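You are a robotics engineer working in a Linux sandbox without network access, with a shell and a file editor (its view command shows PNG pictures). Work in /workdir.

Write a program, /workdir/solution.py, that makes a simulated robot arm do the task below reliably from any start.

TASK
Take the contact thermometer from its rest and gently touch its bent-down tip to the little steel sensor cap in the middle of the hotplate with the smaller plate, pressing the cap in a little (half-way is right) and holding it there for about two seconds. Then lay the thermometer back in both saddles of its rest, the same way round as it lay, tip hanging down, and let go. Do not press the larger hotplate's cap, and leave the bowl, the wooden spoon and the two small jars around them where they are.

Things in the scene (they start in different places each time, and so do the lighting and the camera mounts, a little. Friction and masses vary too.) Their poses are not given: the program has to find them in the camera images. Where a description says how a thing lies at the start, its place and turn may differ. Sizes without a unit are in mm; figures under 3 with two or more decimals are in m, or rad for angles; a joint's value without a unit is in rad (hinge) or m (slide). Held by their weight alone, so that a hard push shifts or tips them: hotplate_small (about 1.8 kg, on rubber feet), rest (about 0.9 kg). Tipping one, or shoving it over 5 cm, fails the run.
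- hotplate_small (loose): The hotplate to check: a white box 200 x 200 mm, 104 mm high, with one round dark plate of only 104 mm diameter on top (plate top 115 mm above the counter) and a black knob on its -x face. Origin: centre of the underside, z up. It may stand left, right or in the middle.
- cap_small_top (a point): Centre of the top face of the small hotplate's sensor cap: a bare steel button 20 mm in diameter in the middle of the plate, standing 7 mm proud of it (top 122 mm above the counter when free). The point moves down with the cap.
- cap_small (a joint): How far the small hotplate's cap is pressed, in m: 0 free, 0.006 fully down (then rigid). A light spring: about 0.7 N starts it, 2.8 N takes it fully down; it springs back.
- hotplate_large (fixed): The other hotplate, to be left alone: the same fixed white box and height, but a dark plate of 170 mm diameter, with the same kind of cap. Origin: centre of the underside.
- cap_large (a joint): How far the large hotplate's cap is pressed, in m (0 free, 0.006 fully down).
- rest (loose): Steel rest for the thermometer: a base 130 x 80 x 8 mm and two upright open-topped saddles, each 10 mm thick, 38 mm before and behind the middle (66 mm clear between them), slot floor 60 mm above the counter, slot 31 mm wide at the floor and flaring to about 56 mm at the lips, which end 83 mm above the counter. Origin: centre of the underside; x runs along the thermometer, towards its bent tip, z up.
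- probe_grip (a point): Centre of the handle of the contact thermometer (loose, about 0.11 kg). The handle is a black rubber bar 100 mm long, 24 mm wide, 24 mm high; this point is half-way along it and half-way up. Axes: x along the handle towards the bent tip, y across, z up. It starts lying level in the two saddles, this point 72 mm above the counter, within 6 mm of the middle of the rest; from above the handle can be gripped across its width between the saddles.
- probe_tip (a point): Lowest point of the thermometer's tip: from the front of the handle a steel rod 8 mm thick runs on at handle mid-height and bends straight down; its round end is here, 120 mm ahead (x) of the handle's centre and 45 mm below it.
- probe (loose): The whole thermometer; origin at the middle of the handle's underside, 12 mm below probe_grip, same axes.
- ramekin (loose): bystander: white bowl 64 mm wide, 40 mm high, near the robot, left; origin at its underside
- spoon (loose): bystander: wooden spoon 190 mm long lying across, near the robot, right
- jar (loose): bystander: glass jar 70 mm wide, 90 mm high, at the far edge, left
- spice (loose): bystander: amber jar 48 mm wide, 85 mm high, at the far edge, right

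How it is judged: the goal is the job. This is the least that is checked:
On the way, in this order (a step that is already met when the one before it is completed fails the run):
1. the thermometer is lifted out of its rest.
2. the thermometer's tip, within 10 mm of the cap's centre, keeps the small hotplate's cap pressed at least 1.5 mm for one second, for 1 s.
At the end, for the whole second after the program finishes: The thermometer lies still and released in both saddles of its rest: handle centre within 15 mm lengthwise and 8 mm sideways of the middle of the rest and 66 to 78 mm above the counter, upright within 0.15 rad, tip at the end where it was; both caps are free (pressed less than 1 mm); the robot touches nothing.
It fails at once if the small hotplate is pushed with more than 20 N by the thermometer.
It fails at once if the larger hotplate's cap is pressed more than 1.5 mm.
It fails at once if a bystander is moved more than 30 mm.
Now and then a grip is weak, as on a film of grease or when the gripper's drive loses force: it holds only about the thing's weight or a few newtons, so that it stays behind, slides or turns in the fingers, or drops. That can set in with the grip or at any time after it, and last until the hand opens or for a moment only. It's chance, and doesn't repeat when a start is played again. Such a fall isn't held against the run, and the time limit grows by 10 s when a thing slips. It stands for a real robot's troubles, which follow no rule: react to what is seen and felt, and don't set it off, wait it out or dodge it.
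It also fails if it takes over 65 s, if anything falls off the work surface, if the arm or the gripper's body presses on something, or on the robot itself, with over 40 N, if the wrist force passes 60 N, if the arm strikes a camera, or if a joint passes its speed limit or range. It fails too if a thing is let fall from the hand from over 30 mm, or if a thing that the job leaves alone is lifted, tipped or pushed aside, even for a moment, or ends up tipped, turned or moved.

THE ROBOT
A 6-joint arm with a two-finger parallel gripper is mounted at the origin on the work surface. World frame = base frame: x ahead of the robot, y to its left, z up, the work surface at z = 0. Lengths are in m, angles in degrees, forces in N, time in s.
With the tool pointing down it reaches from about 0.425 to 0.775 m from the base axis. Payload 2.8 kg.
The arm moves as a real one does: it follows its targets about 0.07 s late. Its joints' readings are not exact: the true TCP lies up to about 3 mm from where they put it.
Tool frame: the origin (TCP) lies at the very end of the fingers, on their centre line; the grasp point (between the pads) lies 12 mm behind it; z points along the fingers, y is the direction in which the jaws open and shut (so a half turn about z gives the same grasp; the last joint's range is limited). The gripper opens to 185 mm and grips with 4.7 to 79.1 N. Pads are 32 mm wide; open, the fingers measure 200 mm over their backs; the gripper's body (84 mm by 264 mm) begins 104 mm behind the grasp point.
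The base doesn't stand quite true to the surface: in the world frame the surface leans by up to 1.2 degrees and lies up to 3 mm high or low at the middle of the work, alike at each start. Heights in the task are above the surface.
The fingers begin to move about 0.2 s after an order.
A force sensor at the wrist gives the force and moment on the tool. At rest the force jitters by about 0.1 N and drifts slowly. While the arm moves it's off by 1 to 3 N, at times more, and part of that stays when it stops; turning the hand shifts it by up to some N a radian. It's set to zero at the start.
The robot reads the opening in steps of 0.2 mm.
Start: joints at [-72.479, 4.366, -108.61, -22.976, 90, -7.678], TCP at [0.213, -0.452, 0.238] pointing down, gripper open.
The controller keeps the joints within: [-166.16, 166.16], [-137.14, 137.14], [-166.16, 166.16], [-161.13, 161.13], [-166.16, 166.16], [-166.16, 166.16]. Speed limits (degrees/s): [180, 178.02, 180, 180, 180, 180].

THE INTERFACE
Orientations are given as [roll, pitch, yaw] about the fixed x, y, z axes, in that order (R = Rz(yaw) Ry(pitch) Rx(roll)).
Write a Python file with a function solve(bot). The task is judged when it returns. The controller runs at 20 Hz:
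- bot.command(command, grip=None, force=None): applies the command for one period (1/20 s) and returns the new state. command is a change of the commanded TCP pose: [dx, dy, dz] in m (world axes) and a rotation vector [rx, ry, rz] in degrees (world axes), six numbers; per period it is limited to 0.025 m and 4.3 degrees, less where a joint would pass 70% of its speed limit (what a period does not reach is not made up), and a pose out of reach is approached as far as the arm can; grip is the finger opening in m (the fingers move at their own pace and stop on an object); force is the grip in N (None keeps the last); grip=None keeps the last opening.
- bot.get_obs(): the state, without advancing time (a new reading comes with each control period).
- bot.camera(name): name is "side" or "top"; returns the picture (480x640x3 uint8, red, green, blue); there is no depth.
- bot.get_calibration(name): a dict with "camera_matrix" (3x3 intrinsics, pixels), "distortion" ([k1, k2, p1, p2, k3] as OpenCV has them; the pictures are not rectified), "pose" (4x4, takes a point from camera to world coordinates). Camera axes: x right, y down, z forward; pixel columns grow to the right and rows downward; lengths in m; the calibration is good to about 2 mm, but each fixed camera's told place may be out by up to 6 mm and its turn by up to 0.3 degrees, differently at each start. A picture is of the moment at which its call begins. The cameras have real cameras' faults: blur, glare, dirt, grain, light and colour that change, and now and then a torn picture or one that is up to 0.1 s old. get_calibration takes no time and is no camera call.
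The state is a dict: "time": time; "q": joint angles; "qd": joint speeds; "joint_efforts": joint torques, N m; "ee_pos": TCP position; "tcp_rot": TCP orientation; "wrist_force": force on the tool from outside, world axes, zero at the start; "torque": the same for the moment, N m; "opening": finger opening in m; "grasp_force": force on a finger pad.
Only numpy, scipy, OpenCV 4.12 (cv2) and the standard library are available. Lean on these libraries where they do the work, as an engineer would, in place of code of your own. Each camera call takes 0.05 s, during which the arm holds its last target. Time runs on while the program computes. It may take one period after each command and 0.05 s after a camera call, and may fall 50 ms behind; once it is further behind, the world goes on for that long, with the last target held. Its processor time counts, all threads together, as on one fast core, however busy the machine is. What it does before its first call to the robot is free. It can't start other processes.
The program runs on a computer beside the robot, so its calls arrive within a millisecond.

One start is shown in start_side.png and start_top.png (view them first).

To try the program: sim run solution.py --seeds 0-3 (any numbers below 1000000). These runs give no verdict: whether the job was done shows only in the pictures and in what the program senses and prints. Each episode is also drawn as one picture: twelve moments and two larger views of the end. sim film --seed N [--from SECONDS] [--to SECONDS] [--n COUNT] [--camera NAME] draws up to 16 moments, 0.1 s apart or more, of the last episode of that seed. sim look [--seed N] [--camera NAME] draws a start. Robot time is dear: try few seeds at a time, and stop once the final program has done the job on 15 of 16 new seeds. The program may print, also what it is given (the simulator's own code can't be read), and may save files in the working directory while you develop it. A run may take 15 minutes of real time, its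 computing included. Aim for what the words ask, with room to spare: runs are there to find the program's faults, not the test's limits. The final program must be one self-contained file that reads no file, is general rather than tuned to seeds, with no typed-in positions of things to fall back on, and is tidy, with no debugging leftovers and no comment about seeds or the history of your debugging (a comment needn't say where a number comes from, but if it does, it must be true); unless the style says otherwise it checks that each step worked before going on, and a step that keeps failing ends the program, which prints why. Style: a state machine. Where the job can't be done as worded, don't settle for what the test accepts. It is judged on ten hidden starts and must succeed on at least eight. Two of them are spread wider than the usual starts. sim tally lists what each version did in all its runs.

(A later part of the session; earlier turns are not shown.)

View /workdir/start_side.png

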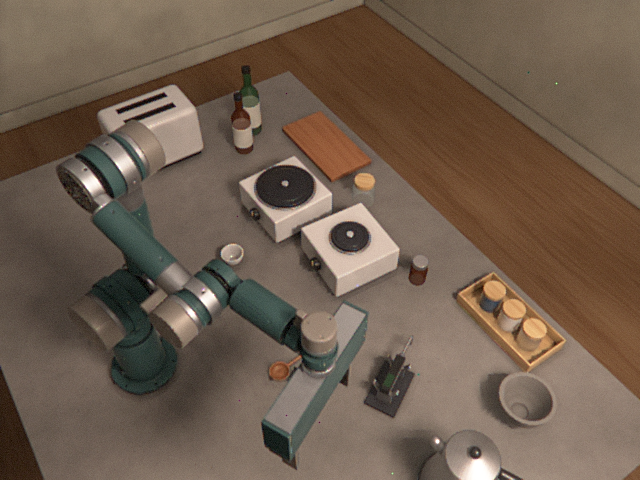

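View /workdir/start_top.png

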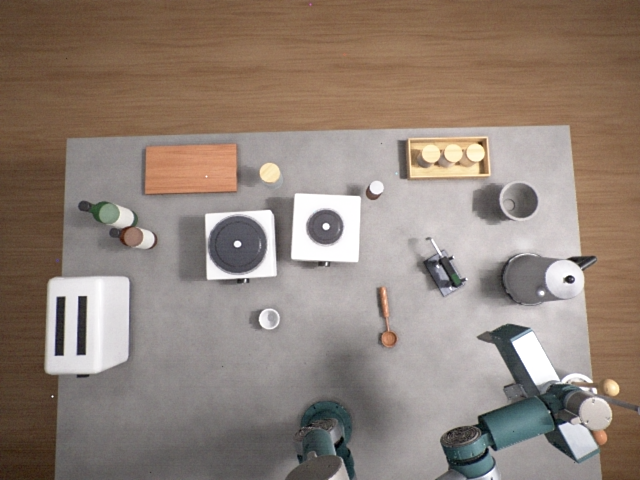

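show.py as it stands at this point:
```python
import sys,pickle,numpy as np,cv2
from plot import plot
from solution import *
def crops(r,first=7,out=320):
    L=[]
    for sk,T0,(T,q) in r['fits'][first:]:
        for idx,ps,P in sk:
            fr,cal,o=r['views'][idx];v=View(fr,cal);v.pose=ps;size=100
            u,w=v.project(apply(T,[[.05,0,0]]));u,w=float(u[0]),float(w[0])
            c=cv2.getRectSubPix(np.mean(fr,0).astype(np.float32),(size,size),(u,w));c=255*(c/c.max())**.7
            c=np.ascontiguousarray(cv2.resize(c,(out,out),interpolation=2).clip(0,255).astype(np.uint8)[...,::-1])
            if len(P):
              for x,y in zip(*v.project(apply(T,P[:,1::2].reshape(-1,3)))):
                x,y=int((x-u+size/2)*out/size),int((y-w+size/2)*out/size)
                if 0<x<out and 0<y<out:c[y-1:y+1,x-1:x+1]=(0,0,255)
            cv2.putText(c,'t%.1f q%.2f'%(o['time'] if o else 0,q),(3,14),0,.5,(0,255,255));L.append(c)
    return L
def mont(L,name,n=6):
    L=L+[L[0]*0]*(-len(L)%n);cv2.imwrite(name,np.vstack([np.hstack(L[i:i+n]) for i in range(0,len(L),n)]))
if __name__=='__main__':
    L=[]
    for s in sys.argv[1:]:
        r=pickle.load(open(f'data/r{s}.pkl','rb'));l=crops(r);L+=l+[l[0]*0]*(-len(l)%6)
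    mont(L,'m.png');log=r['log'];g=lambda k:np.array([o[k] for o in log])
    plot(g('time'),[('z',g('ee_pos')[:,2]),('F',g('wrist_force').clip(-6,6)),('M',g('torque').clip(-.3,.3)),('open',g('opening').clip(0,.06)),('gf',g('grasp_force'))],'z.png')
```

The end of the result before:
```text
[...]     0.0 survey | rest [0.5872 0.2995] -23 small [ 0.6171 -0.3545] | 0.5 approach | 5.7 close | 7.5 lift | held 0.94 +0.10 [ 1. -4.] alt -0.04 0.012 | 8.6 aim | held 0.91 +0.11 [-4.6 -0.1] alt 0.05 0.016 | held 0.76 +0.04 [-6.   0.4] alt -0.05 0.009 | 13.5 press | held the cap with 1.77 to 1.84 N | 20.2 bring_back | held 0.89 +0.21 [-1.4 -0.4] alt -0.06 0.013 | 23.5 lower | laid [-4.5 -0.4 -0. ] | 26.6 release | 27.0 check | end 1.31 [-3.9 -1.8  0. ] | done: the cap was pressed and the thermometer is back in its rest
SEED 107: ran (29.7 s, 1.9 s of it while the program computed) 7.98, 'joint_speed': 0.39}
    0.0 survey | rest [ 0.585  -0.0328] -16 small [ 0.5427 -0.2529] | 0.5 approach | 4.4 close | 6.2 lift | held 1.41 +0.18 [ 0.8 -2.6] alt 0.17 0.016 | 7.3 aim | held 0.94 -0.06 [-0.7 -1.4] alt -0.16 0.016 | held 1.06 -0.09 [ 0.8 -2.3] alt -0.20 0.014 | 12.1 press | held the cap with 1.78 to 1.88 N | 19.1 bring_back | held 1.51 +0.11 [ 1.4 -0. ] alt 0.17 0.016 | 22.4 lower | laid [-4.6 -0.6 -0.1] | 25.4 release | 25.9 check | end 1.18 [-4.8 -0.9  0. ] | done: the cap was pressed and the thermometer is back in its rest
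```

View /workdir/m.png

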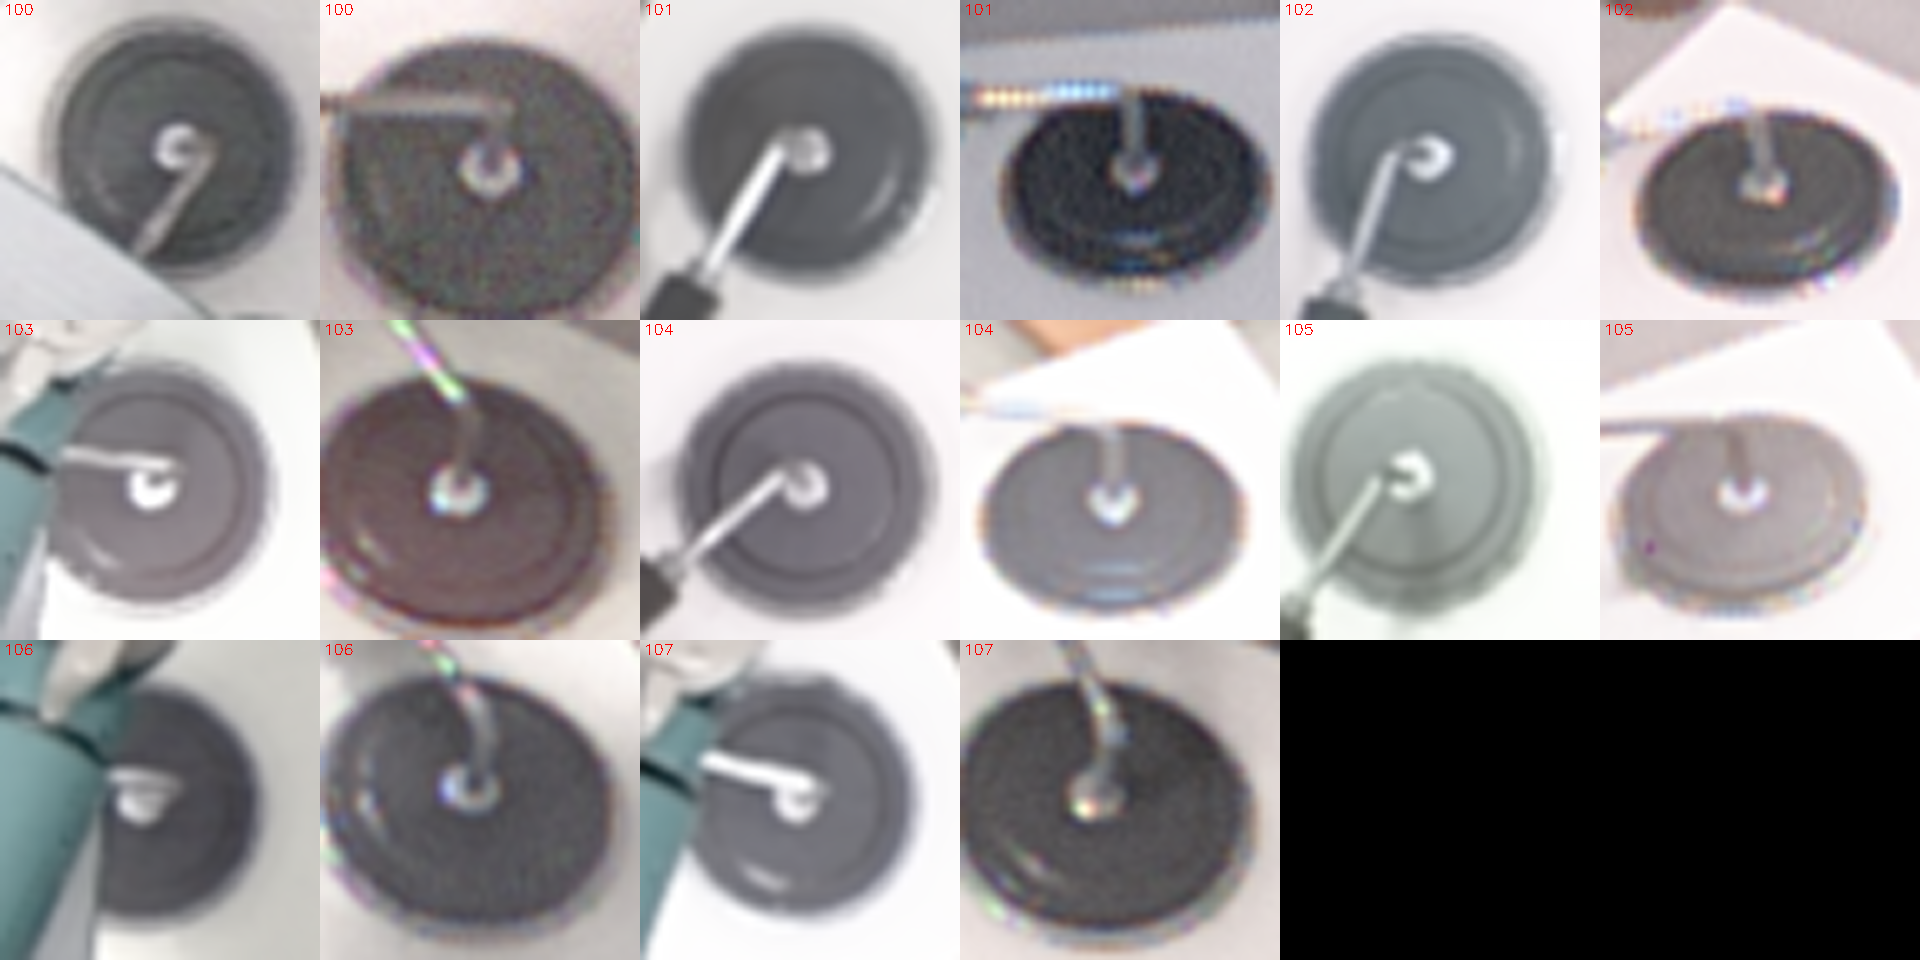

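```bash
cd /workdir; python3 - <<'E'
from show import *
np.set_printoptions(precision=4,suppress=True)
L=[]
for s in (103,100,106):
    r=pickle.load(open(f'data/r{s}.pkl','rb'))
    print(s,[ (r['views'][k+2][1]['pose']-r['views'][k][1]['pose'])[:3,3] for k in (0,1)])
    lo=[o for o in r['log'] if 5.7<o['time']<7.4];print(lo[-1]['ee_pos']-lo[0]['ee_pos'],max(np.linalg.norm(o['wrist_force']) for o in lo))
    seen=set();F=[]
    for f in r['fits'][7:]:
        if f[0][0][0] not in seen: seen.add(f[0][0][0]);F.append(f)
    r['fits']=F[:2]+[r['fits'][-5]];L+=crops(r,0)
mont(L,'m.png')
E
```

View /workdir/m.png

```text
103 [array([-0.0029,  0.0002,  0.    ]), array([ 0.0064,  0.0076, -0.0086])]
[ 0.0101 -0.0023  0.0005] 2.5374443087044045
100 [array([-0.0019,  0.0014,  0.    ]), array([ 0.0007, -0.0035,  0.0032])]
[ 0.0098 -0.0006  0.0004] 3.155845622701675
106 [array([-0.0001, -0.0002,  0.    ]), array([-0.0021,  0.0042, -0.0016])]
[ 0.0096 -0.0035 -0.0004] 5.455277722033575
```

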